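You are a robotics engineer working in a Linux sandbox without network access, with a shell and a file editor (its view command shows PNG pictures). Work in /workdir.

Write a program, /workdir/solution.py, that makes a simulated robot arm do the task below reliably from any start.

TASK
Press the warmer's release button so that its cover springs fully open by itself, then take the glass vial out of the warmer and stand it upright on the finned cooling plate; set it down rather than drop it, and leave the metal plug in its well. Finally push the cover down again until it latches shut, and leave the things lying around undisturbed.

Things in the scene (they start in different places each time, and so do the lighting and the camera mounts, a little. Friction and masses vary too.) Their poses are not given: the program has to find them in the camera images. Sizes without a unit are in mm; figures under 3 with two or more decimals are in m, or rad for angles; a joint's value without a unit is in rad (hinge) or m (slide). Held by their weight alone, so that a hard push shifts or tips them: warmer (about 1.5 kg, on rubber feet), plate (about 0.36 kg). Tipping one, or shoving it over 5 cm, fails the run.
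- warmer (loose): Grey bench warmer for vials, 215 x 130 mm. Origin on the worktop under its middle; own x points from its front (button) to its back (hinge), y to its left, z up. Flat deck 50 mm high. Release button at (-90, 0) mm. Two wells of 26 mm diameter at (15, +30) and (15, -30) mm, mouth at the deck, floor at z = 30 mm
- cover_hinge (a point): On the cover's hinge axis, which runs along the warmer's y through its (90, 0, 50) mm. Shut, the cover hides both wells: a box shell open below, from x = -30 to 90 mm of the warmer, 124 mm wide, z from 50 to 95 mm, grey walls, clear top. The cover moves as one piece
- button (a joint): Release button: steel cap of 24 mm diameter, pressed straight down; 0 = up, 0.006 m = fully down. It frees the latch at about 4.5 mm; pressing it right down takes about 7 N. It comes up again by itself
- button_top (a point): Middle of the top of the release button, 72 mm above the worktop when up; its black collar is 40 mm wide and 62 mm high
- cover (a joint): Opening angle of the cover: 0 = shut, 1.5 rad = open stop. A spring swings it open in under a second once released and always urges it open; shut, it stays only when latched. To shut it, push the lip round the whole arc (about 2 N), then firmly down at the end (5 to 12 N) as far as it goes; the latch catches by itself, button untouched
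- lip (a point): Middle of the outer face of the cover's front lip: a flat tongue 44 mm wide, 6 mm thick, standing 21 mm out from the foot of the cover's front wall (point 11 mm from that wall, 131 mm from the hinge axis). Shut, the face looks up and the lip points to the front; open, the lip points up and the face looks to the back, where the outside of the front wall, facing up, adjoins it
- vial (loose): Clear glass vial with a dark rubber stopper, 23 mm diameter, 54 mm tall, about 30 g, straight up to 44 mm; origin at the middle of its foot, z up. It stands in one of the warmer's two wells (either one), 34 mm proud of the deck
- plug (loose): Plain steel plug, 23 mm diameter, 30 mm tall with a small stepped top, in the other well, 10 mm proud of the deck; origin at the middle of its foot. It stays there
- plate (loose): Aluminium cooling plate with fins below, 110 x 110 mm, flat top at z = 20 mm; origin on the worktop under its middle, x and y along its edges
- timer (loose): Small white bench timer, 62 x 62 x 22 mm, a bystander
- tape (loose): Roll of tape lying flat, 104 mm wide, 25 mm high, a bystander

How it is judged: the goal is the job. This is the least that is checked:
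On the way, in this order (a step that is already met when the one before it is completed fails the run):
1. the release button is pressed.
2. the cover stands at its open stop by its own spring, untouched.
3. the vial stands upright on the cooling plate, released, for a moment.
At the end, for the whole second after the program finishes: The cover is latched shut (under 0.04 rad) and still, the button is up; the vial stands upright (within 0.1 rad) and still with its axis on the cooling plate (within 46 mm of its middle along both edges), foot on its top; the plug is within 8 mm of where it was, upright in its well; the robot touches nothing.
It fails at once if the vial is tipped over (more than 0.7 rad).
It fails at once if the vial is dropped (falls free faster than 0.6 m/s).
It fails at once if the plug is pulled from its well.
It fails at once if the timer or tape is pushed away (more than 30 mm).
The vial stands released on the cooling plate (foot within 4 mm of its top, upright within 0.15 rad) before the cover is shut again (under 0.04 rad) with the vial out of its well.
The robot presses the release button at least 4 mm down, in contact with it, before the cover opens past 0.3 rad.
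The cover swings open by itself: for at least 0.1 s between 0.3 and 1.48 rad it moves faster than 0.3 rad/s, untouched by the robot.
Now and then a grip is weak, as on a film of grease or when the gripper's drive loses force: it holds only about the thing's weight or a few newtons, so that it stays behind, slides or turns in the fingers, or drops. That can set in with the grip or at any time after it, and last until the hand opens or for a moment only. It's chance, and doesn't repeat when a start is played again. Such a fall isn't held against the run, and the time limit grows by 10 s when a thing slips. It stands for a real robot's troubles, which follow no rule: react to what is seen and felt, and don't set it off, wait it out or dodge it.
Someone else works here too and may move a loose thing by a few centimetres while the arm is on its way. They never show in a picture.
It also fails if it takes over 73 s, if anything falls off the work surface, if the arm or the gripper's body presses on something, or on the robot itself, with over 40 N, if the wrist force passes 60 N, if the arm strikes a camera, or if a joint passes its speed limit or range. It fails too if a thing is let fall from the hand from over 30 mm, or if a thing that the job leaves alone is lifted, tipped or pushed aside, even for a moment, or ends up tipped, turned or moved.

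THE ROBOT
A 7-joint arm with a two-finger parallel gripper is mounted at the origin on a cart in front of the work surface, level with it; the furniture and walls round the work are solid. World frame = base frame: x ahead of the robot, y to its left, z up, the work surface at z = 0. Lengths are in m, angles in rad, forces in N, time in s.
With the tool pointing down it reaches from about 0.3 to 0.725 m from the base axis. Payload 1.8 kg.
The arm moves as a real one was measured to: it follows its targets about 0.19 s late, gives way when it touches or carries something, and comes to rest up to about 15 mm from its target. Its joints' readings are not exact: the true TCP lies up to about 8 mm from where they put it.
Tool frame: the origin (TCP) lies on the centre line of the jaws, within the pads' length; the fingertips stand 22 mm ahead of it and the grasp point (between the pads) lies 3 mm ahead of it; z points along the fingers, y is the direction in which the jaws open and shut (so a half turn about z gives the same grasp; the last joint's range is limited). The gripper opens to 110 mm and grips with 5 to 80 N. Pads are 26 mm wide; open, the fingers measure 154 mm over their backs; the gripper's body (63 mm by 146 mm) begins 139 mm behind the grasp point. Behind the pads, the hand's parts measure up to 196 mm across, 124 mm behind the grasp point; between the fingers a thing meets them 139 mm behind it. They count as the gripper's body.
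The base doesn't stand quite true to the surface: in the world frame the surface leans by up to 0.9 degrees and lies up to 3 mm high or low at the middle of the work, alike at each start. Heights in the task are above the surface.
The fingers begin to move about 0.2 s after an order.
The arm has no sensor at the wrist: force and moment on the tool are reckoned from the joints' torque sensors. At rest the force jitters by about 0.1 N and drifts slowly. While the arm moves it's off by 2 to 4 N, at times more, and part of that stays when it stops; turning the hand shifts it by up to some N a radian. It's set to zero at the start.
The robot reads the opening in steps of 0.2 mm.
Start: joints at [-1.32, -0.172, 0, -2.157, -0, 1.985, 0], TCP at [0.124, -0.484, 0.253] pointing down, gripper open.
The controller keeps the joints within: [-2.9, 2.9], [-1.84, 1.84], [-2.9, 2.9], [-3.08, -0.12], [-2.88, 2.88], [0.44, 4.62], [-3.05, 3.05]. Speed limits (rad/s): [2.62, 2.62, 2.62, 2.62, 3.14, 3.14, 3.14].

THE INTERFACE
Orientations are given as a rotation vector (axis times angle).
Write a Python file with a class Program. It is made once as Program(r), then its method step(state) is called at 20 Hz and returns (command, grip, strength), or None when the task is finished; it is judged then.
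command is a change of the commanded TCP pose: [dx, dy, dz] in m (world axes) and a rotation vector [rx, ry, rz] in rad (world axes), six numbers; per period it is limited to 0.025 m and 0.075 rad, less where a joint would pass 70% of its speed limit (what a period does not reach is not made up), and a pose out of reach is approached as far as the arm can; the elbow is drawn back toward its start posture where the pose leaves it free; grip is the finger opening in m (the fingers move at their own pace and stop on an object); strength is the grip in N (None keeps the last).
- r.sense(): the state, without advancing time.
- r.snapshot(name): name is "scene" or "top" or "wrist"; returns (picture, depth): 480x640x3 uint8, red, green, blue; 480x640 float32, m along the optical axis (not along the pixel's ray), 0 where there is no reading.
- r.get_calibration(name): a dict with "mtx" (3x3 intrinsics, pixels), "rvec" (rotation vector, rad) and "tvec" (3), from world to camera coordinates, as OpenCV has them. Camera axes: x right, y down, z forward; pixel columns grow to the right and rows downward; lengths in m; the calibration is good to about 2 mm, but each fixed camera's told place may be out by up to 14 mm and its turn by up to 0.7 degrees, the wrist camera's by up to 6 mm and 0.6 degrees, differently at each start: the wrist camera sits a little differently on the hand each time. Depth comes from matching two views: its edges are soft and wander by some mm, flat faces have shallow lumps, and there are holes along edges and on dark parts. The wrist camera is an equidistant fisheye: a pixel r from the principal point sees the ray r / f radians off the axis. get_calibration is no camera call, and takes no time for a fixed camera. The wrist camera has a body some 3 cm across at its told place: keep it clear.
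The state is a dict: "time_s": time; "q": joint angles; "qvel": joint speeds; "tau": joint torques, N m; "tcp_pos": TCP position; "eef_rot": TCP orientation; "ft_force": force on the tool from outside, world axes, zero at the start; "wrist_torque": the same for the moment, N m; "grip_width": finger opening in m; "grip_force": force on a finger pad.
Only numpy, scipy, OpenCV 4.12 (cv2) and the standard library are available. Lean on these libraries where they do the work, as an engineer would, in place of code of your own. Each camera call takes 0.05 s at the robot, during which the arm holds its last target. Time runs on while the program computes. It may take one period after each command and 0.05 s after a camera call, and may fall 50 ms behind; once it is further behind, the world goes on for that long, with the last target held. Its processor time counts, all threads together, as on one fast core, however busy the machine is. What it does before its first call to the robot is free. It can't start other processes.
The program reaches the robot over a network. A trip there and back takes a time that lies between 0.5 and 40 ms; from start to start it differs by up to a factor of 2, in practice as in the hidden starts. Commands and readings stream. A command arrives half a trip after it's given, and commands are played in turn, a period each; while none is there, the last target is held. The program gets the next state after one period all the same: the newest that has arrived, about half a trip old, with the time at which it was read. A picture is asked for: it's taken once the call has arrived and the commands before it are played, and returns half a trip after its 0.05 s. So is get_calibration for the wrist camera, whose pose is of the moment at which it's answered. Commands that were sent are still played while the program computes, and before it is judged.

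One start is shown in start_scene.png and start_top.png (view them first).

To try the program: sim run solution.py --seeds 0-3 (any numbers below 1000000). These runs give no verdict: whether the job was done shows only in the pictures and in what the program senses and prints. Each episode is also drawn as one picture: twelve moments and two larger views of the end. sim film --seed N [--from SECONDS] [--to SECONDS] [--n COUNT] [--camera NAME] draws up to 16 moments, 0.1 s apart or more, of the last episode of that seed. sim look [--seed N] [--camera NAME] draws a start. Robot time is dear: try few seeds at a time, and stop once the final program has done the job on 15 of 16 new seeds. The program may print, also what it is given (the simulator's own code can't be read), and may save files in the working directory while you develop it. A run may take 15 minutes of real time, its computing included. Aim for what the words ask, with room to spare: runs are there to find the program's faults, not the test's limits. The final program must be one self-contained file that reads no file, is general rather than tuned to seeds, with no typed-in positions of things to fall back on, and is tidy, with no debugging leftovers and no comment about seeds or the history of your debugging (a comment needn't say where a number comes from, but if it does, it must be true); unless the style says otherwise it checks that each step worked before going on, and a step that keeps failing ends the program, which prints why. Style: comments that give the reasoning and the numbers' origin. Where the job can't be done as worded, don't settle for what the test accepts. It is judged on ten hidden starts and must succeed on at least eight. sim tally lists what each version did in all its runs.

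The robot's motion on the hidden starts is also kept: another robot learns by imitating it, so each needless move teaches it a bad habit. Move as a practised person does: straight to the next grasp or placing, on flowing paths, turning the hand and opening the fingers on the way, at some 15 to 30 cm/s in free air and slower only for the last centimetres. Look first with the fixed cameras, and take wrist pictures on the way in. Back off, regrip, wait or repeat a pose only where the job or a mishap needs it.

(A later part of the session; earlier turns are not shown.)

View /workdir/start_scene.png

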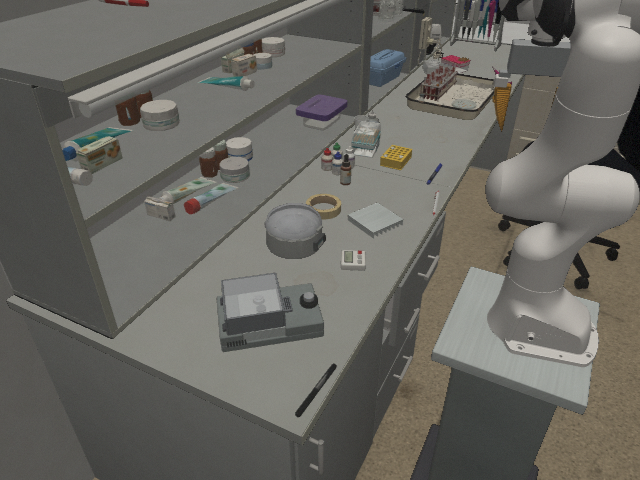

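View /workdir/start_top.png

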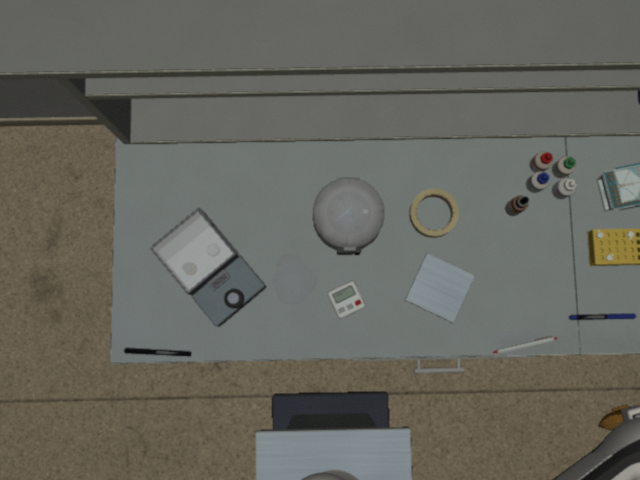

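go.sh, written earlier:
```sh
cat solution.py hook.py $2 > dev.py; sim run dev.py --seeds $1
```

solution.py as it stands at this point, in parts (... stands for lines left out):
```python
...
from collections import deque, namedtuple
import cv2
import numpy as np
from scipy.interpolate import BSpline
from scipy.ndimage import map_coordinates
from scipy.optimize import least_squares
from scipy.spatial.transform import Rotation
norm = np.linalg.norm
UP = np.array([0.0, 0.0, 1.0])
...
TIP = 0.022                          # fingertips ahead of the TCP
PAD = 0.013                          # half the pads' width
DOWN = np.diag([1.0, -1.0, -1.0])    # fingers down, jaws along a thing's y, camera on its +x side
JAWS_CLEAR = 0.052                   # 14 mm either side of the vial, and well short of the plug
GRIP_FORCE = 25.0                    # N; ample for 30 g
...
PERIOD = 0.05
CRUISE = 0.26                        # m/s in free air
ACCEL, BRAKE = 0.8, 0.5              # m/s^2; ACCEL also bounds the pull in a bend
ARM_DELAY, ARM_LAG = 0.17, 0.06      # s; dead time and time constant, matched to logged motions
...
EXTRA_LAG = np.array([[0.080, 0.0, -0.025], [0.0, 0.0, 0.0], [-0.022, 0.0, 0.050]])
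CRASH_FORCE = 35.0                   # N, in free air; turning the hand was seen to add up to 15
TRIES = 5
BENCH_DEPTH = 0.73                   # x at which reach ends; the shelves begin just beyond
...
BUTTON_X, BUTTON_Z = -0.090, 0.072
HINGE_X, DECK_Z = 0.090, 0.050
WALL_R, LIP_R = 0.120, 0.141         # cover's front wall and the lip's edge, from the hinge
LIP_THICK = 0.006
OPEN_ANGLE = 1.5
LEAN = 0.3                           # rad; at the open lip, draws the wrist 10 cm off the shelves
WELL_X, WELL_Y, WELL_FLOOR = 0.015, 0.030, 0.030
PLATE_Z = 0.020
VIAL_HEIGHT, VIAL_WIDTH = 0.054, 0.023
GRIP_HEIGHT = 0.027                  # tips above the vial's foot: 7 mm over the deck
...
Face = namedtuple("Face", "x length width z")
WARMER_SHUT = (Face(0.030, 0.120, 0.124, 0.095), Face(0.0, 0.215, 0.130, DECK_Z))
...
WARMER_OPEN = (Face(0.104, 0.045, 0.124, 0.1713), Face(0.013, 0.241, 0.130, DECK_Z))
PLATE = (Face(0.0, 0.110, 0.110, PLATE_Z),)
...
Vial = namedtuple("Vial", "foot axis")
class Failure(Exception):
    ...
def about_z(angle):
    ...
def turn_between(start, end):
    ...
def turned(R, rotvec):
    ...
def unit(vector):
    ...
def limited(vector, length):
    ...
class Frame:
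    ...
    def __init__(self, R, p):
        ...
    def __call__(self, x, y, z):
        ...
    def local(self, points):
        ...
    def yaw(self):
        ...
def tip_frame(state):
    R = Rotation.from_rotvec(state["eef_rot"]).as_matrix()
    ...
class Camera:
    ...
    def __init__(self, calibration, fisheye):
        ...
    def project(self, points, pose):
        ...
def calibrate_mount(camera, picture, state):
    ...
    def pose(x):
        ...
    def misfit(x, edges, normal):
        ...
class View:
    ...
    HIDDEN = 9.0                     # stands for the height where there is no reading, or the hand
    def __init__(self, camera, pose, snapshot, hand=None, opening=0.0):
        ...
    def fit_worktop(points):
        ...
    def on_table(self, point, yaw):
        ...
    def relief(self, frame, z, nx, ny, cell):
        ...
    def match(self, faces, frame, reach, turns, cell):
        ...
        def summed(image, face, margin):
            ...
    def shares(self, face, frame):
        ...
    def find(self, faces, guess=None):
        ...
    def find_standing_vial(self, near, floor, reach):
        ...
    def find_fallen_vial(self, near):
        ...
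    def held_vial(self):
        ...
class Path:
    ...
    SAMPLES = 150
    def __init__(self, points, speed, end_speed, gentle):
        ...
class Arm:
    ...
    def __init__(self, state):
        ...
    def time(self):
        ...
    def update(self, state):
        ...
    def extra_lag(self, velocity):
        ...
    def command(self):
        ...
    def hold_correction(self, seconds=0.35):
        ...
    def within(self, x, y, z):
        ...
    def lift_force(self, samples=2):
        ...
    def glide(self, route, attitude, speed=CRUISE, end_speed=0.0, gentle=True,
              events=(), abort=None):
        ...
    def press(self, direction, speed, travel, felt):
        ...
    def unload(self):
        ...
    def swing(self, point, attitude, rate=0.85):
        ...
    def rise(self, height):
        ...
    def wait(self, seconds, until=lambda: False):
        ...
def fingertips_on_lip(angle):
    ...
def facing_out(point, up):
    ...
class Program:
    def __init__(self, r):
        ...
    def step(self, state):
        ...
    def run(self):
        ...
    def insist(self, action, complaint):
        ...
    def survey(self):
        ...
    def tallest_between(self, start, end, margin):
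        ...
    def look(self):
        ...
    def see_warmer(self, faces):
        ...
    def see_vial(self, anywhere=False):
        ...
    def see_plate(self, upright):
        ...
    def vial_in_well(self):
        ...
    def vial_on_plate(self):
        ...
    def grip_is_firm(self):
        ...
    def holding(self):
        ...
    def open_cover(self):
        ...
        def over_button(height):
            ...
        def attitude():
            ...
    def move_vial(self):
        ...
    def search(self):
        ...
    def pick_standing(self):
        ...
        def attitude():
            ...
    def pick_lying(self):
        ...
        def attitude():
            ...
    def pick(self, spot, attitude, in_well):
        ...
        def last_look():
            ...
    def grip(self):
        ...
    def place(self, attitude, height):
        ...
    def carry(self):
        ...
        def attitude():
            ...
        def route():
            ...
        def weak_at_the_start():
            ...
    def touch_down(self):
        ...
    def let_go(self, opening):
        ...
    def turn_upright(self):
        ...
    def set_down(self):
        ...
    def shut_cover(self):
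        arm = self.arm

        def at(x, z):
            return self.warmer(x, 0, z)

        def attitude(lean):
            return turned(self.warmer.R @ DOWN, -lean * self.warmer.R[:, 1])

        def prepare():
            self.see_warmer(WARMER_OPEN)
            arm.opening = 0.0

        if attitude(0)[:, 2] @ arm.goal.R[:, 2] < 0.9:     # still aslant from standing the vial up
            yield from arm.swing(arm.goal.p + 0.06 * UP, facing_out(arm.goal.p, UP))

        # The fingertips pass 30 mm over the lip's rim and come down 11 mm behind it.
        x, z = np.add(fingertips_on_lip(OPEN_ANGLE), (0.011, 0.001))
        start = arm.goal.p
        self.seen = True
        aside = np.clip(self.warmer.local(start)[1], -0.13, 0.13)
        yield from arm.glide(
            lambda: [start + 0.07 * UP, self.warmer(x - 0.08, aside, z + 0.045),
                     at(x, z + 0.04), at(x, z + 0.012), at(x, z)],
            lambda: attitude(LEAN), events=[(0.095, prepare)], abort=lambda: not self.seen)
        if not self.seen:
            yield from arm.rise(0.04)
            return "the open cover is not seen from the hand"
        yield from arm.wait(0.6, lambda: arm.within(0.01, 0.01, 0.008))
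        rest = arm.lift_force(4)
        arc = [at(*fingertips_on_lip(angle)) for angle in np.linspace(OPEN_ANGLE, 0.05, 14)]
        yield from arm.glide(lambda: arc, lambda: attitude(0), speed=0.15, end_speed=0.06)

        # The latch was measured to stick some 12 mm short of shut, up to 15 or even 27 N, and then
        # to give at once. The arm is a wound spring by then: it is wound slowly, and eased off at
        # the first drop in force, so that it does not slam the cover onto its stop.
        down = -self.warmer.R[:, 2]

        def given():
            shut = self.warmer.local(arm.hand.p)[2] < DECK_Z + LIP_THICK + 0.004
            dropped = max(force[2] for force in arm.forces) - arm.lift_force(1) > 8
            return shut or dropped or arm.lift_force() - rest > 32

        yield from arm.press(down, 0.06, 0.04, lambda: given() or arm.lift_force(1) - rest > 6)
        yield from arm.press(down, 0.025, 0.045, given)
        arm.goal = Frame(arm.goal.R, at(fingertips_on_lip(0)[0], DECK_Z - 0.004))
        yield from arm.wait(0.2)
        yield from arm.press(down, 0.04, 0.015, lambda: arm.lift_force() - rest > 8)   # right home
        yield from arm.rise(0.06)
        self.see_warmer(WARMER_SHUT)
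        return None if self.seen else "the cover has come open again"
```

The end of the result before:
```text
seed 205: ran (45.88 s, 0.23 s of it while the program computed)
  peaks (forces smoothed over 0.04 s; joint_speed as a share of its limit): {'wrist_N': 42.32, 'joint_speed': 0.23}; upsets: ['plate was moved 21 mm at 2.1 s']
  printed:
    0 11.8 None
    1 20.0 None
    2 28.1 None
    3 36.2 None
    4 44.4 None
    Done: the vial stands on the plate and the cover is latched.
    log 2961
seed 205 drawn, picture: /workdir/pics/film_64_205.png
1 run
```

```bash
cd /workdir && python3 - <<'E'
import pickle,numpy as np
np.set_printoptions(precision=1,suppress=True,linewidth=200)
log,*_=pickle.load(open('d/run_2961.pkl','rb'))
for l in log:
    s=l['st'];R,p=l['W'];h=(l['hand']-p)@R*1e3
    if h[2]<76 and h[0]>-70: print('%.2f'%s['time_s'],l['tag'][:12],'%.1f'%((l['goal']-p)@R*1e3)[2],h,s['ft_force']@R,'%.1f'%s['grip_force'], '%.1f'%(p[2]*1e3))
E
```

```text
8.96 press 57.1 [-52.8  -0.2  74.8] [0.2 1.7 4.5] 1.0 5.7
9.01 press 54.1 [-53.3  -0.1  70.4] [-0.1  2.5  5. ] 2.3 5.7
9.06 press 52.8 [-53.3  -0.1  67.4] [-4.7  1.4 12.4] 5.7 5.7
9.11 press 51.6 [-53.5  -0.1  66.4] [-4.2  2.  12.9] 6.0 5.7
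9.16 press 50.3 [-53.4  -0.1  66.4] [-3.8  2.5 13. ] 5.3 5.7
9.21 press 49.1 [-53.4  -0.1  66.4] [-4.6  2.  13.1] 5.3 5.7
9.26 press 47.8 [-53.4  -0.1  66.4] [-4.7  2.5 13.3] 5.3 5.7
9.31 press 46.6 [-53.4  -0.1  66.3] [-4.8  2.4 14. ] 5.5 5.7
9.36 press 45.3 [-53.4  -0.1  66.2] [-5.3  2.6 14.1] 5.9 5.7
9.41 press 44.1 [-53.4  -0.1  66. ] [-5.3  2.7 15.3] 6.3 5.7
9.46 press 42.8 [-53.4  -0.1  65.9] [-5.5  3.3 13.7] 5.6 5.7
9.51 press 41.6 [-53.5  -0.1  65.3] [-4.2  3.7 13.2] 5.8 5.7
9.56 press 40.3 [-53.5  -0.1  64.5] [-5.2  3.7 13.3] 6.0 5.7
9.61 press 39.1 [-53.6  -0.1  63.7] [-4.4  4.5 15.8] 7.4 5.7
9.66 press 37.8 [-53.6  -0.1  63.3] [-5.9  4.2 17.8] 8.2 5.7
9.71 press 36.6 [-53.6  -0.1  63.3] [-5.8  4.2 17.5] 8.1 5.7
9.76 press 35.3 [-53.6  -0.1  63.2] [-5.7  4.4 17.8] 8.3 5.7
9.81 press 34.1 [-53.5  -0.1  63.1] [-6.1  4.  18.4] 8.7 5.7
9.86 press 32.8 [-53.5  -0.1  63. ] [-6.4  4.3 20.3] 9.2 5.7
9.91 press 31.6 [-53.5  -0.1  62.9] [-6.8  4.4 21.4] 9.7 5.7
9.96 press 30.3 [-53.5  -0.1  62.8] [-6.9  4.7 21.6] 10.1 5.7
10.01 press 29.1 [-53.5  -0.1  62.7] [-7.   5.1 22.5] 10.5 5.7
10.06 press 27.8 [-53.5  -0.1  62.6] [-7.5  5.6 23.8] 10.9 5.7
10.11 press 26.6 [-53.5  -0.1  62.5] [-8.2  5.7 24.5] 11.3 5.7
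10.16 press 25.3 [-53.5  -0.1  62.4] [-8.5  5.7 25.5] 11.7 5.7
10.21 press 24.1 [-53.5  -0.1  62.3] [-8.3  6.  26.6] 12.2 5.7
10.26 press 22.8 [-53.5  -0.1  62.2] [-8.1  6.  27.2] 12.6 5.7
10.31 press 21.6 [-53.5  -0.1  62.1] [-8.7  6.3 27.9] 13.0 5.7
10.36 press 20.3 [-53.5  -0.1  61.9] [-8.9  6.4 28.8] 13.4 5.7
10.41 press 19.1 [-53.4  -0.1  61.9] [-9.1  6.4 29.2] 13.9 5.7
10.46 press 17.8 [-53.4  -0.1  61.8] [-9.4  6.8 30.3] 14.3 5.7
10.51 press 16.6 [-53.4  -0.1  61.7] [-9.3  6.7 30.6] 14.7 5.7
10.56 press 15.3 [-53.4  -0.1  61.6] [-9.3  6.9 31. ] 15.1 5.7
10.61 press 14.1 [-53.4  -0.1  61.5] [-9.8  6.7 32.2] 15.5 5.7
10.66 press 12.8 [-53.4  -0.1  61.4] [-9.7  6.1 29.8] 14.2 5.7
10.71 wait 46.0 [-53.   -0.2  60.3] [-1.3  3.4  6.3] 0.0 5.7
10.76 wait 46.0 [-50.7  -0.6  54.6] [0.4 1.6 8.7] 2.1 5.7
10.81 wait 46.0 [-50.3  -0.6  47.9] [-15.7   4.7  60.4] 35.9 5.7
10.86 wait 46.0 [-50.3  -0.7  50.4] [-8.3  4.1 22.4] 10.8 5.7
10.91 rise/glide 56.0 [-50.2  -0.6  54.1] [-4.3  2.2  8.2] 3.1 5.7
10.96 rise/glide 60.0 [-49.8  -0.6  55.4] [0.2 2.5 3.3] 0.9 5.7
11.01 rise/glide 66.0 [-50.1  -0.6  55. ] [1.5 2.6 2.2] 1.8 5.7
11.06 rise/glide 74.0 [-50.   -0.7  55. ] [0.3 2.6 2.4] 1.7 5.7
11.11 rise/glide 83.5 [-49.6  -0.8  55.6] [-1.2  2.5  1.2] 0.8 5.7
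11.16 rise/glide 91.5 [-49.8  -0.8  56.6] [0.2 2.9 0.4] 0.7 5.7
11.21 rise/glide 98.3 [-50.   -0.9  59. ] [-1.   1.5 -1.8] 0.0 5.7
11.26 rise/glide 103.9 [-50.5  -1.2  63.1] [ 0.8  1.7 -0.4] 0.0 5.7
11.31 rise/glide 108.2 [-50.8  -1.7  69.1] [-0.1  0.7 -1.6] 0.0 5.7
18.08 press 57.1 [-53.3   1.8  74.7] [-0.3  3.7  4. ] 0.9 6.1
18.13 press 54.1 [-53.8   1.7  70.3] [0.1 2.3 4.3] 1.9 6.1
18.18 press 52.8 [-53.8   1.7  67.4] [-3.9  3.4 12.7] 5.6 6.1
18.23 press 51.6 [-54.    1.7  66.3] [-3.8  3.5 12.8] 6.2 6.1
18.28 press 50.3 [-53.9   1.6  66.3] [-4.5  3.1 11.8] 5.3 6.1
18.33 press 49.1 [-53.9   1.6  66.3] [-3.9  3.9 11.7] 5.3 6.1
18.38 press 47.8 [-53.9   1.6  66.3] [-4.1  3.8 11.7] 5.3 6.1
18.43 press 46.6 [-53.9   1.6  66.3] [-4.4  3.6 11.5] 5.4 6.1
18.48 press 45.3 [-53.9   1.6  66.2] [-4.6  3.2 12.2] 5.7 6.1
18.53 press 44.1 [-53.9   1.6  66.1] [-5.2  2.8 13.5] 6.2 6.1
18.58 press 42.8 [-53.9   1.6  65.9] [-5.6  3.5 14.5] 6.7 6.1
18.63 press 41.6 [-53.9   1.6  65.7] [-3.9  2.9 12.7] 5.0 6.1
18.68 press 40.3 [-54.    1.6  64.8] [-5.9  2.3 13.1] 6.3 6.1
18.73 press 39.1 [-54.1   1.7  63.9] [-5.6  3.3 15.6] 7.2 6.1
18.78 press 37.8 [-54.1   1.7  63.3] [-4.9  3.4 16.1] 6.8 6.1
18.83 press 36.6 [-54.2   1.7  62.7] [-5.8  4.2 17.6] 7.6 6.1
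18.88 wait 46.0 [-53.    1.1  60.8] [-0.8  1.5  3. ] 0.0 6.1
18.93 wait 46.0 [-51.9   0.3  56.7] [0.1 1.3 2.7] 0.1 6.1
18.98 wait 46.0 [-51.6  -0.   52.1] [-2.8  3.6 15.3] 8.4 6.1
19.03 wait 46.0 [-51.5  -0.   51. ] [-6.5  3.6 21.2] 10.1 6.1
19.08 rise/glide 54.6 [-51.2  -0.1  52.6] [-6.6  4.5 15. ] 6.2 6.1
19.13 rise/glide 58.6 [-51.   -0.2  54. ] [-3.6  3.   8.5] 3.4 6.1
19.18 rise/glide 64.6 [-50.9  -0.2  54.2] [-2.3  1.4  7.1] 3.3 6.1
19.23 rise/glide 72.6 [-50.9  -0.2  54.3] [-2.4  2.   6.3] 2.9 6.1
19.28 rise/glide 82.0 [-51.   -0.2  54.9] [-1.2  2.9  2.8] 1.7 6.1
19.33 rise/glide 90.1 [-51.   -0.3  56.2] [0.1 3.3 1.6] 0.8 6.1
19.38 rise/glide 96.9 [-51.   -0.4  58.5] [-0.6  2.4 -0.1] 0.0 6.1
19.43 rise/glide 102.4 [-51.2  -0.6  62.5] [ 1.2  2.6 -1.1] 0.0 6.1
19.48 rise/glide 106.7 [-51.2  -0.8  68.4] [-0.6  0.9 -0.8] 0.0 6.1
19.53 rise/glide 109.7 [-50.6  -1.2  75.7] [ 0.3  2.2 -0.8] 0.0 6.1
26.20 press 57.1 [-53.1   1.2  74.7] [0.2 1.8 3.8] 0.9 6.0
26.25 press 54.1 [-53.6   1.1  70.3] [-0.5  2.4  4.9] 2.1 6.0
26.30 press 52.8 [-53.6   1.   67.4] [-3.   3.8 12.9] 5.8 6.0
26.35 press 51.6 [-53.8   1.1  66.3] [-3.5  3.8 12.5] 5.8 6.0
26.40 press 50.3 [-53.8   1.   66.3] [-3.8  4.1 12.8] 5.1 6.0
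26.45 press 49.1 [-53.7   1.   66.3] [-4.1  4.  12.4] 5.0 6.0
26.50 press 47.8 [-53.8   1.   66.3] [-4.1  3.8 12.5] 5.1 6.0
26.55 press 46.6 [-53.8   1.   66.2] [-4.   3.8 12.6] 5.3 6.0
26.60 press 45.3 [-53.7   1.   66.1] [-4.5  3.8 13.9] 5.7 6.0
26.65 press 44.1 [-53.7   1.   65.9] [-4.6  3.2 15.4] 6.2 6.0
26.70 press 42.8 [-53.7   1.   65.8] [-5.2  3.3 16.4] 6.6 6.0
26.75 press 41.6 [-53.8   1.   65.6] [-4.3  3.9 13.6] 5.0 6.0
26.80 press 40.3 [-53.8   1.   64.8] [-4.7  5.3 16.1] 6.7 6.0
26.85 press 39.1 [-53.9   1.   64. ] [-5.9  4.3 15.5] 6.6 6.0
26.90 press 37.8 [-54.    1.   63.2] [-6.6  4.1 17.1] 7.7 6.0
26.95 press 36.6 [-54.    1.1  62.8] [-6.5  3.9 17.5] 7.5 6.0
27.00 wait 46.0 [-53.8   1.   62.3] [-0.3  2.7  3.4] 0.0 6.0
27.05 wait 46.0 [-52.2   0.2  59.4] [0.5 3.  4.3] 0.0 6.0
27.10 wait 46.0 [-51.6  -0.3  54.7] [-1.1  2.3  6.5] 2.5 6.0
27.15 wait 46.0 [-51.5  -0.3  51.5] [-2.8  2.6 18.2] 9.5 6.0
27.20 rise/glide 54.0 [-51.   -0.4  52.1] [-5.8  3.5 16.6] 7.6 6.0
27.25 rise/glide 58.0 [-51.   -0.5  53.4] [-4.1  3.8 10.4] 4.7 6.0
27.30 rise/glide 64.0 [-50.8  -0.5  54. ] [-3.1  3.7  8.9] 3.5 6.0
27.35 rise/glide 72.0 [-50.9  -0.5  54.2] [-2.1  3.6  7.3] 3.3 6.0
27.40 rise/glide 81.5 [-51.   -0.5  54.8] [-2.   2.8  5.6] 2.0 6.0
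27.45 rise/glide 89.5 [-51.1  -0.5  56.1] [-1.   1.8  2. ] 0.8 6.0
27.50 rise/glide 96.3 [-51.1  -0.6  58.4] [ 0.4  0.7 -0.5] 0.0 6.0
27.55 rise/glide 101.9 [-51.2  -0.8  62.4] [-0.   1.3 -0.8] 0.0 6.0
27.60 rise/glide 106.2 [-51.2  -1.1  68.1] [ 0.2  1.1 -0.5] 0.0 6.0
27.65 rise/glide 109.2 [-50.7  -1.4  75.3] [-1.6  2.9 -0.1] 0.0 6.0
34.32 press 57.1 [-53.    1.5  74.7] [-1.3  1.5  3.4] 0.9 5.7
34.37 press 54.1 [-53.4   1.4  70.3] [-1.   3.6  6.1] 2.5 5.7
34.42 press 52.8 [-53.4   1.4  67.4] [-2.7  2.5 11.8] 5.8 5.7
34.47 press 51.6 [-53.6   1.4  66.4] [-3.8  1.7 10.7] 4.7 5.7
34.52 press 50.3 [-53.6   1.3  66.1] [-2.8  2.9 11.2] 4.5 5.7
34.57 press 49.1 [-53.6   1.3  65.8] [-3.4  3.1 11.7] 5.0 5.7
34.62 press 47.8 [-53.6   1.3  65.7] [-3.1  2.6 12. ] 5.0 5.7
34.67 press 46.6 [-53.6   1.3  65.7] [-3.2  2.6 12.3] 5.2 5.7
34.72 press 45.3 [-53.6   1.3  65.5] [-3.7  3.2 13.9] 5.6 5.7
34.77 press 44.1 [-53.5   1.3  65.4] [-3.3  3.5 14.4] 6.1 5.7
34.82 press 42.8 [-53.5   1.3  65.2] [-3.9  3.8 15.8] 6.5 5.7
34.87 press 41.6 [-53.5   1.3  65.1] [-4.5  3.3 16.6] 6.9 5.7
34.92 press 40.3 [-53.5   1.3  65. ] [-4.6  4.1 15.6] 5.9 5.7
34.97 press 39.1 [-53.7   1.4  64.3] [-4.1  3.9 15.4] 6.2 5.7
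35.02 press 37.8 [-53.7   1.4  63.4] [-5.4  3.9 17.6] 7.5 5.7
35.07 press 36.6 [-53.7   1.4  62.8] [-6.1  3.6 19.4] 7.8 5.7
35.12 wait 46.0 [-53.4   1.2  62.2] [-0.9  1.9  5. ] 0.0 5.7
35.17 wait 46.0 [-51.9   0.4  59.1] [0.2 0.9 4.1] 0.0 5.7
35.22 wait 46.0 [-51.4  -0.1  54.3] [-0.5  2.3  8.8] 3.8 5.7
35.27 wait 46.0 [-51.3  -0.1  51.4] [-4.   2.6 18.7] 9.7 5.7
35.32 rise/glide 54.2 [-50.8  -0.2  52.2] [-5.7  3.5 16.7] 7.5 5.7
35.37 rise/glide 58.2 [-50.7  -0.3  53.6] [-4.3  3.4 10.7] 4.6 5.7
35.42 rise/glide 64.2 [-50.6  -0.3  54.1] [-2.8  2.6  9.3] 3.6 5.7
35.47 rise/glide 72.2 [-50.6  -0.3  54.3] [-2.6  3.   8.3] 3.4 5.7
35.52 rise/glide 81.7 [-50.7  -0.3  54.9] [-1.9  4.   5.8] 2.1 5.7
35.57 rise/glide 89.7 [-50.9  -0.3  56.2] [-0.9  3.1  2.6] 0.8 5.7
35.62 rise/glide 96.5 [-50.8  -0.4  58.6] [1.8 1.6 0.2] 0.0 5.7
35.67 rise/glide 102.0 [-51.   -0.6  62.5] [ 0.4  2.6 -0.3] 0.0 5.7
35.72 rise/glide 106.3 [-51.   -0.9  68.3] [-0.1  2.   0.1] 0.0 5.7
35.77 rise/glide 109.4 [-50.6  -1.3  75.5] [ 0.6  2.6 -0.1] 0.0 5.7
42.49 press 57.1 [-53.1   1.2  74.7] [-0.2  2.8  3.1] 0.9 6.0
42.54 press 54.1 [-53.6   1.1  70.3] [-1.7  3.1  5.8] 2.2 6.0
42.59 press 52.8 [-53.6   1.1  67.4] [-1.9  4.4 12.5] 5.8 6.0
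42.64 press 51.6 [-53.8   1.1  66.3] [-3.   3.6 12.7] 5.2 6.0
42.69 press 50.3 [-53.8   1.   66.1] [-3.2  3.7 11.9] 4.8 6.0
42.74 press 49.1 [-53.8   1.   66.1] [-3.6  4.  12.2] 4.8 6.0
42.79 press 47.8 [-53.8   1.   66. ] [-3.4  4.2 12.4] 4.8 6.0
42.84 press 46.6 [-53.8   1.   65.9] [-3.6  4.  13.4] 5.2 6.0
42.89 press 45.3 [-53.8   1.   65.8] [-3.5  3.7 14.2] 5.7 6.0
42.94 press 44.1 [-53.8   1.   65.6] [-3.8  3.4 15.3] 6.1 6.0
42.99 press 42.8 [-53.8   1.   65.5] [-4.2  3.4 15.9] 6.5 6.0
43.04 press 41.6 [-53.7   1.   65.4] [-4.8  3.7 16.5] 6.7 6.0
43.09 press 40.3 [-53.9   1.   64.9] [-3.3  4.2 14.7] 5.6 6.0
43.14 press 39.1 [-53.9   1.   64.1] [-4.8  5.4 14.8] 6.1 6.0
43.19 press 37.8 [-53.9   1.1  63.2] [-4.7  5.3 17.5] 7.9 6.0
43.24 press 36.6 [-54.    1.1  62.8] [-4.9  4.5 17.7] 7.6 6.0
43.29 wait 46.0 [-53.2   0.7  61.7] [-0.3  1.8  4.6] 0.0 6.0
43.34 wait 46.0 [-51.9  -0.   58.1] [1.1 1.1 2.6] 0.0 6.0
43.39 wait 46.0 [-51.5  -0.4  53.3] [-2.3  1.5 11.4] 5.9 6.0
43.44 wait 46.0 [-51.4  -0.3  51.2] [-4.2  2.6 19.1] 10.2 6.0
43.49 rise/glide 54.3 [-51.   -0.4  52.4] [-6.4  4.  15.8] 7.0 6.0
43.54 rise/glide 58.3 [-50.9  -0.5  53.8] [-4.6  3.6 10.6] 4.0 6.0
43.59 rise/glide 64.3 [-50.7  -0.5  54.2] [-4.7  4.1  8.2] 3.4 6.0
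43.64 rise/glide 72.3 [-50.8  -0.5  54.3] [-3.2  3.3  7.5] 3.2 6.0
43.69 rise/glide 81.8 [-50.9  -0.5  54.9] [-2.   3.8  4.8] 1.9 6.0
43.74 rise/glide 89.9 [-51.   -0.6  56.2] [-0.6  2.9  1.3] 0.8 6.0
43.79 rise/glide 96.6 [-51.   -0.7  58.6] [0.4 1.6 0.2] 0.0 6.0
43.84 rise/glide 102.2 [-51.1  -0.8  62.5] [-0.1  1.5 -1.2] 0.0 6.0
43.89 rise/glide 106.5 [-51.1  -1.1  68.3] [0.2 1.  0.1] 0.0 6.0
43.94 rise/glide 109.5 [-50.7  -1.5  75.6] [-0.3  1.2  1.8] 0.0 6.0
```

```bash
cd /workdir && sim film --seed 205 --from 10.5 --to 11.0 --n 2 --camera scene; sim film --help; python3 -c "
import cv2,glob,os
f=max(glob.glob('pics/*.png'),key=os.path.getmtime);print(f,cv2.imread(f).shape)"
```

```text
picture: /workdir/pics/part_3_205.png
usage: sim film [-h] [--seed SEED] [--from START] [--to STOP] [--n N]
                [--camera CAMERA]

options:
  -h, --help       show this help message and exit
  --seed SEED
  --from START
  --to STOP
  --n N
  --camera CAMERA
pics/part_3_205.png (450, 1200, 3)
```

```bash
cd /workdir && python3 -c "
import cv2,numpy as np
a=cv2.imread('pics/part_3_205.png')
o=np.hstack([cv2.resize(a[200:310,x+230:x+340],None,fx=7,fy=7,interpolation=cv2.INTER_CUBIC) for x in (0,600)]);cv2.imwrite('m.png',o)"
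```

View /workdir/m.png

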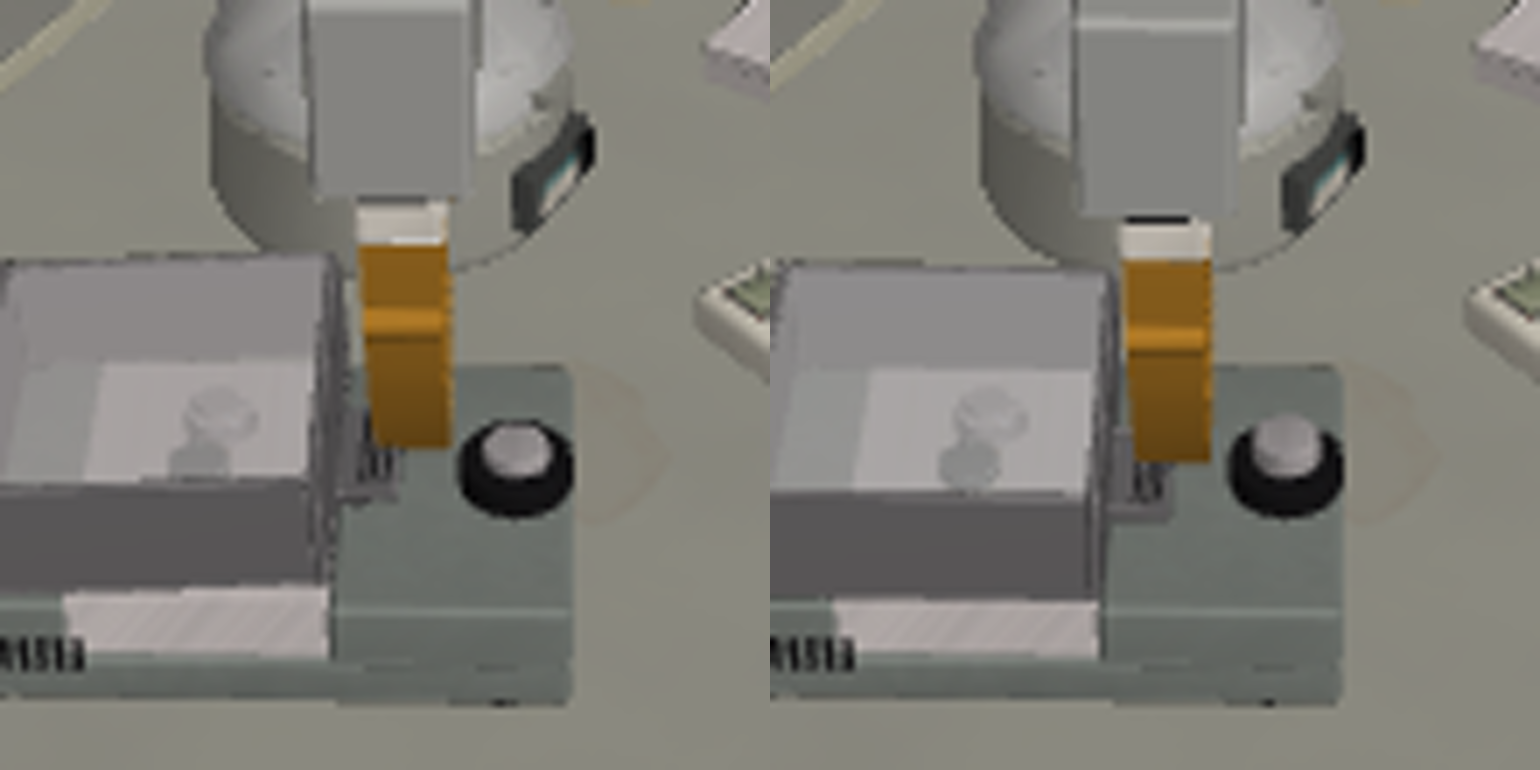

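```bash
cd /workdir && cp solution.py v17.py && python3 - <<'E'
s=open('solution.py').read()
i=s.index("        # The latch was measured to stick")
s=s[:i]+'''        for limit in (24, 28, 32):
            if (yield from self.press_latch(rest, limit)):
                break
            # How hard it sticks differs from push to push, so let it up 1 cm and push anew.
            arm.goal = Frame(arm.goal.R, at(*fingertips_on_lip(0.15)))
            arm.hold_correction(0.6)
            yield from arm.wait(0.5)
        yield from arm.rise(0.06)
        self.see_warmer(WARMER_SHUT)
        return None if self.seen else "the cover has come open again"

    def press_latch(self, rest, limit):
        """Push the lip through the latch with at most `limit` N. Returns whether it is down.

        The latch was measured to stick 11 mm short of shut, mostly up to about 17 N, at times up
        to 30 N, and then to give at once. The arm is a wound spring by then: it is wound slowly,
        and eased off at the first drop in force, so that it does not slam the cover onto its stop.
        """
        arm, down = self.arm, -self.warmer.R[:, 2]

        def is_down():
            # Pressing tips were measured at 50 to 54 mm when shut, and at 61 to 68 mm when stuck.
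            return self.warmer.local(arm.hand.p)[2] < 0.058

        def wound_enough():
            dropped = max(force[2] for force in arm.forces) - arm.lift_force(1) > 8
            return dropped or is_down() or arm.lift_force() - rest > limit

        yield from arm.press(down, 0.06, 0.04, lambda: is_down() or arm.lift_force(1) - rest > 6)
        yield from arm.press(down, 0.025, 0.05, wound_enough)
        arm.goal = Frame(arm.goal.R, self.warmer(fingertips_on_lip(0)[0], 0, DECK_Z - 0.004))
        yield from arm.wait(0.2)
        yield from arm.press(down, 0.04, 0.015, lambda: arm.lift_force() - rest > 8)   # right home
        return (yield from arm.wait(0.15, is_down))
'''
s=s.replace("end_speed=0.06)\n\n        for limit","end_speed=0.06)\n        for limit")
open('solution.py','w').write(s)
E
cat > rep.py <<'E'

_Q=Program
class Program(_Q):
    def press_latch(s,rest,limit):
        if s.k==0 and limit==24: limit=9
        ok=yield from super().press_latch(rest,limit)
        print(' limit',limit,ok,'%.1f'%(s.warmer.local(s.arm.hand.p)[2]*1e3),'t %.1f'%s.arm.time)
        return ok
    def run(s):
        s.survey();yield
        for s.k in range(3):
            yield from s.open_cover()
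            for j in range(2):
                t=yield from s.shut_cover()
                print(s.k,'%.1f'%s.arm.time,t)
                if t is None:break
E
bash go.sh 205 rep.py; bash go.sh 5 rep.py
```

```text
seed 205: ran (30.57 s, 0.15 s of it while the program computed)
  peaks (forces smoothed over 0.04 s; joint_speed as a share of its limit): {'wrist_N': 27.76, 'joint_speed': 0.23}; upsets: ['plate was moved 21 mm at 2.1 s']
  printed:
     limit 9 False 64.5 t 9.4
     limit 28 True 52.9 t 11.4
    0 12.3 None
     limit 24 True 52.6 t 19.6
    1 20.5 None
     limit 24 True 52.8 t 28.2
    2 29.1 None
    Done: the vial stands on the plate and the cover is latched.
    log 3082
seed 205 drawn, picture: /workdir/pics/film_65_205.png
1 run
seed 5: ran (32.41 s, 0.1 s of it while the program computed)
  peaks (forces smoothed over 0.04 s; joint_speed as a share of its limit): {'wrist_N': 27.5, 'joint_speed': 0.24}
  printed:
     limit 9 False 67.4 t 9.6
     limit 28 True 54.9 t 11.4
    0 12.3 None
     limit 24 True 55.5 t 19.5
    1 20.4 None
     limit 24 False 66.8 t 28.1
     limit 28 True 55.4 t 30.1
    2 30.9 None
    Done: the vial stands on the plate and the cover is latched.
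    log 3103
seed 5 drawn, picture: /workdir/pics/film_66_5.png
1 run
```

```bash
cd /workdir && sed -i 's/measured at 50 to 54 mm when shut/measured at 50 to 56 mm when shut/; s/\[2\] < 0.058$/[2] < 0.059/' solution.py && grep -n "0.059\|LIP_THICK" solution.py && python3 -m pyflakes solution.py; sim run solution.py --seeds 300-307
```

```text
46:LIP_THICK = 0.006
552:    over = LIP_THICK + min(PAD * np.sin(slant),
1001:            return self.warmer.local(arm.hand.p)[2] < 0.059
seed 300: ran (20.41 s, 0.06 s of it while the program computed)
  peaks (forces smoothed over 0.04 s; joint_speed as a share of its limit): {'wrist_N': 16.97, 'joint_speed': 0.27}; upsets: ['plate was moved 15 mm at 9.4 s']
  printed:
    Done: the vial stands on the plate and the cover is latched.
seed 301: ran (19.62 s, 0.05 s of it while the program computed)
  peaks (forces smoothed over 0.04 s; joint_speed as a share of its limit): {'wrist_N': 23.36, 'joint_speed': 0.26}; upsets: ['plate was moved 23 mm at 1.7 s']
  printed:
    Done: the vial stands on the plate and the cover is latched.
seed 302: ran (21.25 s, 0.06 s of it while the program computed)
  peaks (forces smoothed over 0.04 s; joint_speed as a share of its limit): {'wrist_N': 29.58, 'joint_speed': 0.26}; upsets: ['plate was moved 35 mm at 1.5 s']
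  printed:
    Done: the vial stands on the plate and the cover is latched.
seed 303: ran (20.02 s, 0.06 s of it while the program computed)
  peaks (forces smoothed over 0.04 s; joint_speed as a share of its limit): {'wrist_N': 30.02, 'joint_speed': 0.27}
  printed:
    Done: the vial stands on the plate and the cover is latched.
seed 304: ran (20.92 s, 0.06 s of it while the program computed)
  peaks (forces smoothed over 0.04 s; joint_speed as a share of its limit): {'wrist_N': 17.5, 'joint_speed': 0.26}
  printed:
    Done: the vial stands on the plate and the cover is latched.
seed 305: ran (20.89 s, 0.06 s of it while the program computed)
  peaks (forces smoothed over 0.04 s; joint_speed as a share of its limit): {'wrist_N': 16.98, 'joint_speed': 0.29}; upsets: ['plate was moved 32 mm at 1.2 s']
  printed:
    Done: the vial stands on the plate and the cover is latched.
seed 306: ran (19.68 s, 0.07 s of it while the program computed)
  peaks (forces smoothed over 0.04 s; joint_speed as a share of its limit): {'wrist_N': 16.13, 'joint_speed': 0.26}; upsets: ['plate was moved 31 mm at 1.2 s']
  printed:
    Done: the vial stands on the plate and the cover is latched.
seed 307: ran (24.18 s, 0.06 s of it while the program computed)
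  peaks (forces smoothed over 0.04 s; joint_speed as a share of its limit): {'wrist_N': 26.52, 'joint_speed': 0.28}
  printed:
    At 7.9 s: the grip has gone weak.
    Done: the vial stands on the plate and the cover is latched.
seed 300 drawn, picture: /workdir/pics/film_74_300.png
seed 301 drawn, picture: /workdir/pics/film_74_301.png
seed 302 drawn, picture: /workdir/pics/film_74_302.png
seed 303 drawn, picture: /workdir/pics/film_74_303.png
seed 304 drawn, picture: /workdir/pics/film_74_304.png
seed 305 drawn, picture: /workdir/pics/film_74_305.png
seed 306 drawn, picture: /workdir/pics/film_74_306.png
seed 307 drawn, picture: /workdir/pics/film_74_307.png
8 run
```

```bash
cd /workdir && sim run solution.py --seeds 308-315 | grep -v drawn; sim tally | tail -3; python3 - <<'E'
import cv2,glob,numpy as np
for k,seeds in enumerate((range(300,308),range(308,316))):
    t=[]
    for s in seeds:
        a=cv2.imread(glob.glob(f'pics/film_*_{s}.png')[0])[675:]
        t.append(cv2.putText(cv2.resize(a,None,fx=.75,fy=.75,interpolation=cv2.INTER_AREA),str(s),(5,40),0,.8,(0,0,255),2))
    cv2.imwrite(f'e{k}.png',np.vstack([np.hstack(t[i:i+2]) for i in range(0,8,2)]))
E
```

View /workdir/e0.png

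View /workdir/e1.png

```text
seed 308: ran (20.62 s, 0.06 s of it while the program computed)
  peaks (forces smoothed over 0.04 s; joint_speed as a share of its limit): {'wrist_N': 15.39, 'joint_speed': 0.24}; upsets: ['plate was moved 21 mm at 1.5 s']
  printed:
    Done: the vial stands on the plate and the cover is latched.
seed 309: ran (19.76 s, 0.06 s of it while the program computed)
  peaks (forces smoothed over 0.04 s; joint_speed as a share of its limit): {'wrist_N': 16.59, 'joint_speed': 0.21}
  printed:
    Done: the vial stands on the plate and the cover is latched.
seed 310: ran (24.46 s, 0.07 s of it while the program computed)
  peaks (forces smoothed over 0.04 s; joint_speed as a share of its limit): {'wrist_N': 18.61, 'joint_speed': 0.26}
  printed:
    At 8.0 s: the grip has gone weak.
    At 9.9 s: the grip has gone weak.
    Done: the vial stands on the plate and the cover is latched.
seed 311: ran (20.46 s, 0.06 s of it while the program computed)
  peaks (forces smoothed over 0.04 s; joint_speed as a share of its limit): {'wrist_N': 15.69, 'joint_speed': 0.23}
  printed:
    Done: the vial stands on the plate and the cover is latched.
seed 312: ran (19.47 s, 0.06 s of it while the program computed)
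  peaks (forces smoothed over 0.04 s; joint_speed as a share of its limit): {'wrist_N': 17.08, 'joint_speed': 0.26}; upsets: ['plate was moved 31 mm at 9.0 s']
  printed:
    Done: the vial stands on the plate and the cover is latched.
seed 313: ran (19.71 s, 0.06 s of it while the program computed)
  peaks (forces smoothed over 0.04 s; joint_speed as a share of its limit): {'wrist_N': 16.88, 'joint_speed': 0.28}; upsets: ['plate was moved 16 mm at 1.6 s']
  printed:
    Done: the vial stands on the plate and the cover is latched.
seed 314: ran (20.52 s, 0.07 s of it while the program computed)
  peaks (forces smoothed over 0.04 s; joint_speed as a share of its limit): {'wrist_N': 15.82, 'joint_speed': 0.25}; upsets: ['plate was moved 18 mm at 9.5 s']
  printed:
    Done: the vial stands on the plate and the cover is latched.
seed 315: ran (20.3 s, 0.06 s of it while the program computed)
  peaks (forces smoothed over 0.04 s; joint_speed as a share of its limit): {'wrist_N': 17.17, 'joint_speed': 0.25}
  printed:
    Done: the vial stands on the plate and the cover is latched.
8 run
version 19, dev.py: 1 runs, on seeds 205; peak wrist force 42 N, highest fall 0 mm, largest shift of a thing to be left alone 0 mm
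version 20, dev.py: 2 runs, on seeds 5,205; peak wrist force 28 N, highest fall 0 mm, largest shift of a thing to be left alone 0 mm
version 21, solution.py as it stands: 16 runs, on seeds 300-315; peak wrist force 30 N, highest fall 0 mm, largest shift of a thing to be left alone 0 mm
```

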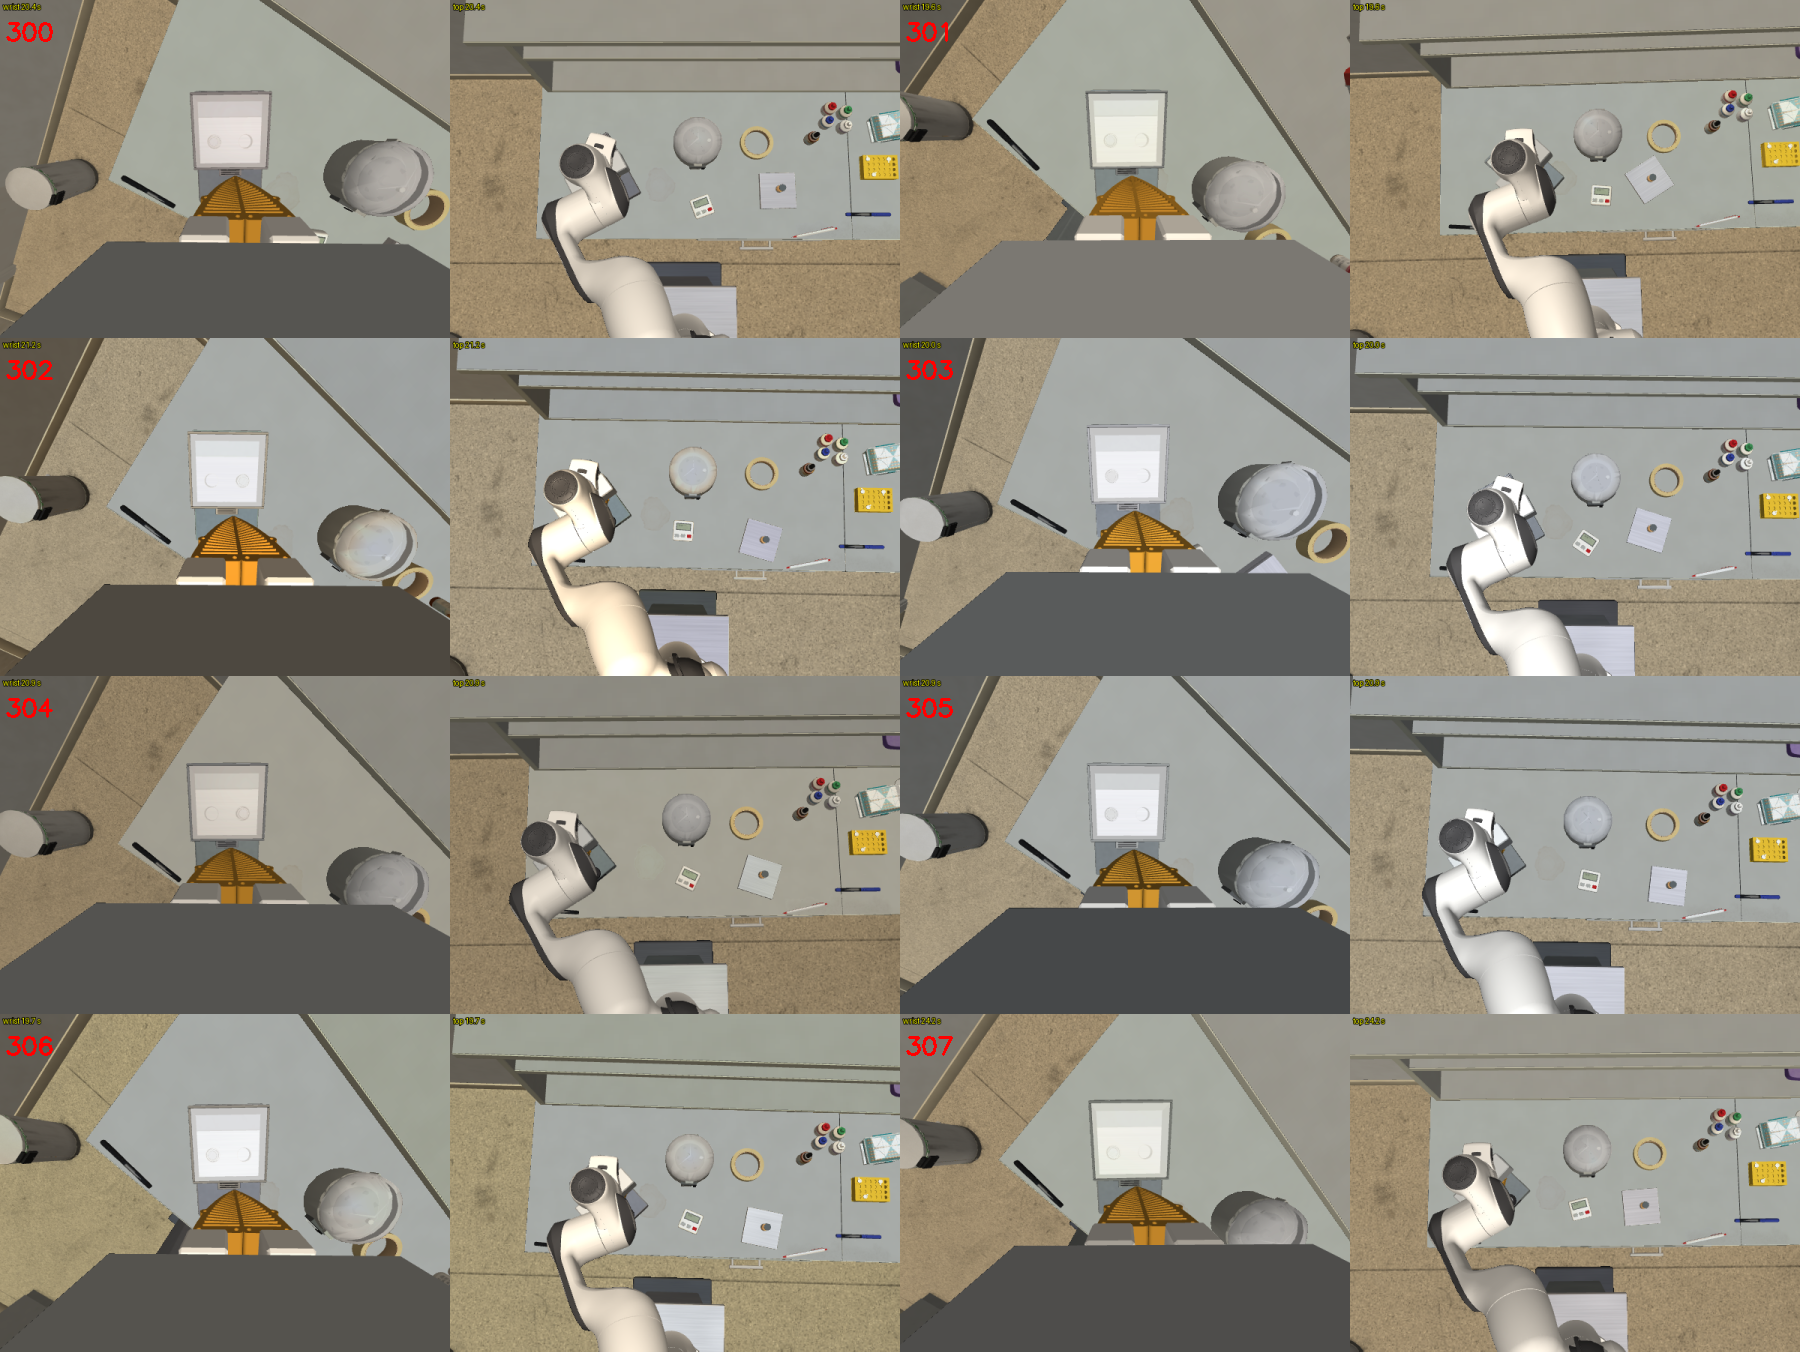

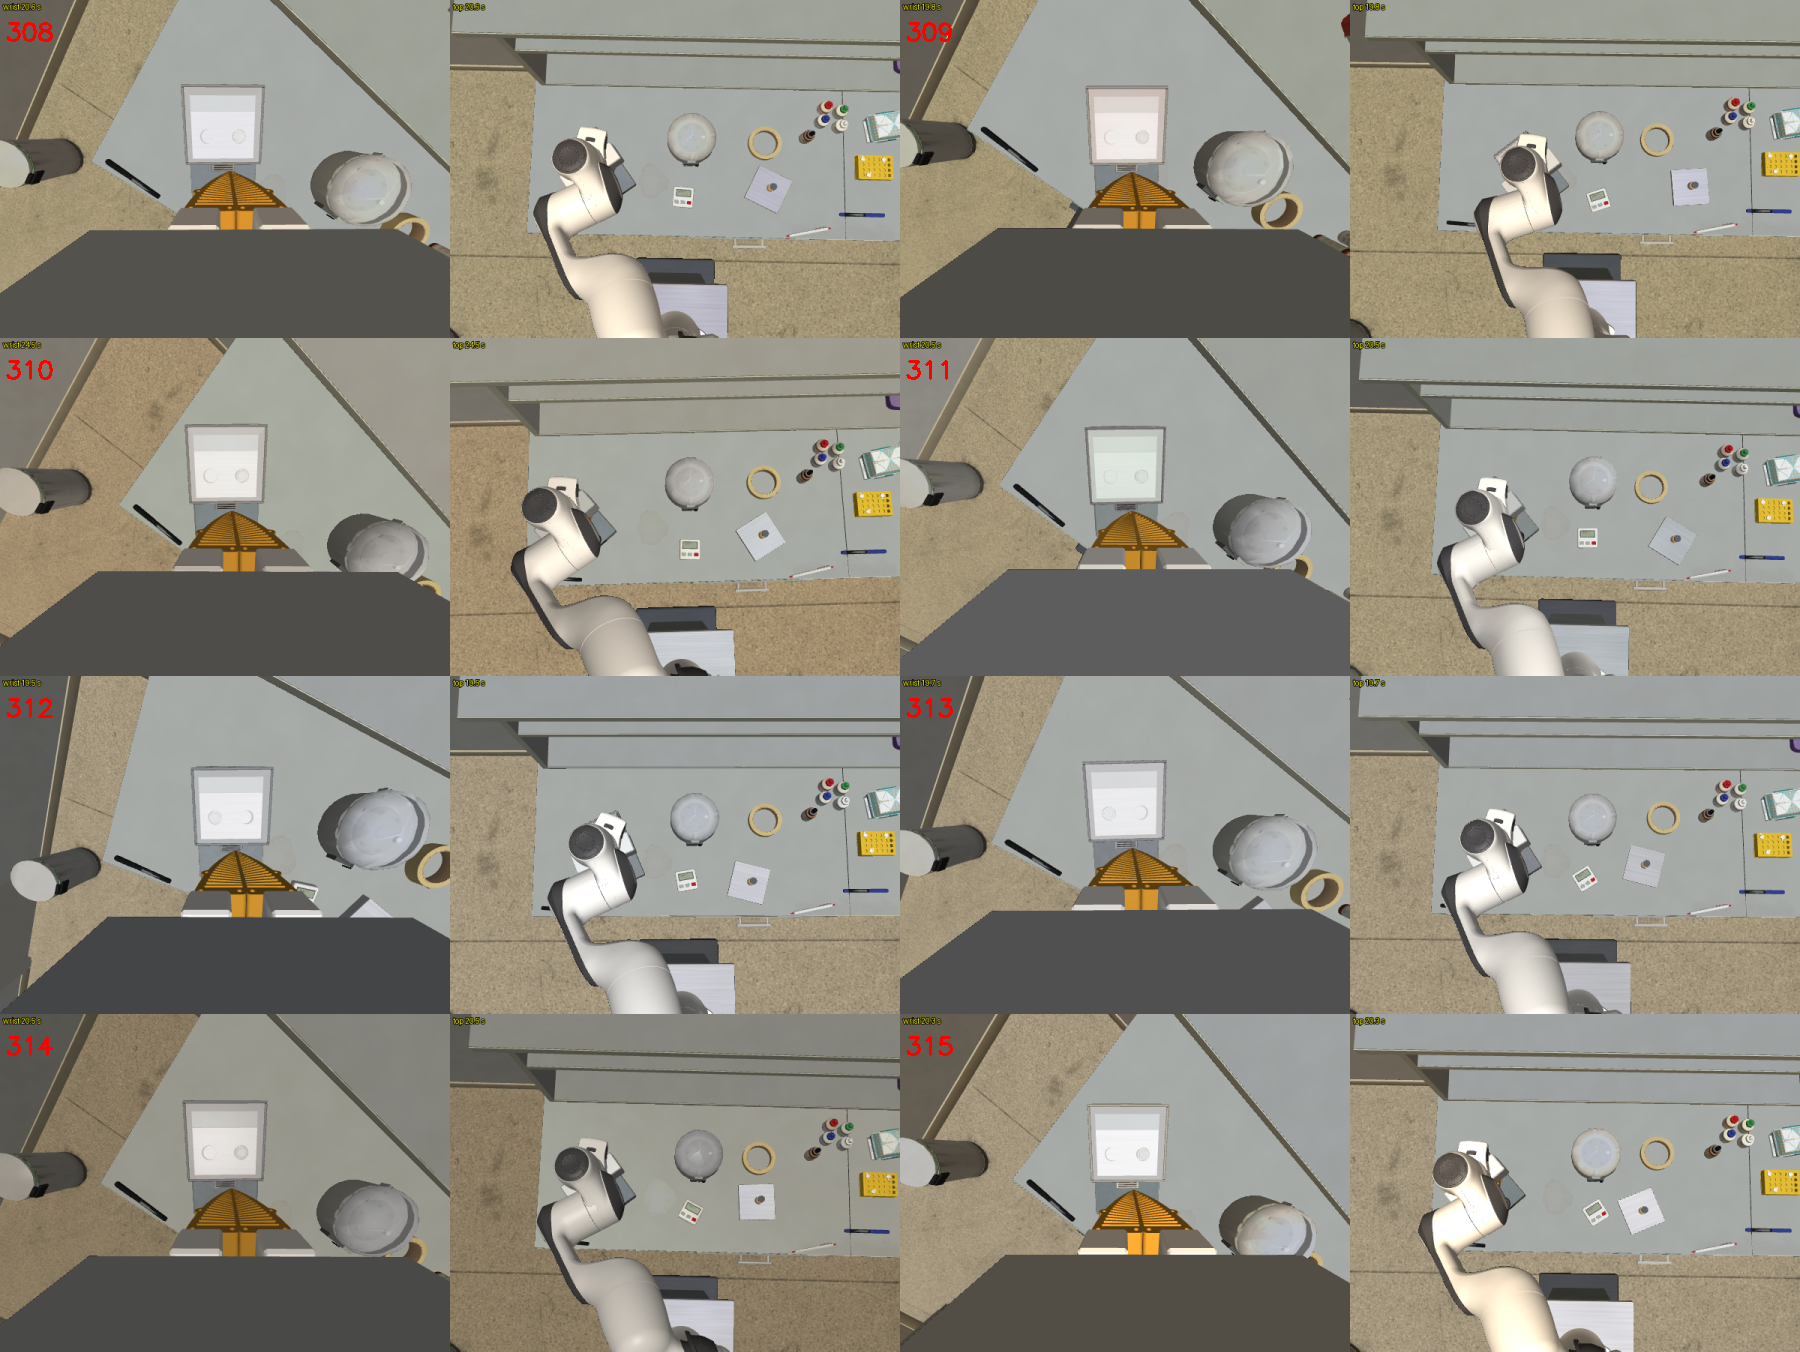

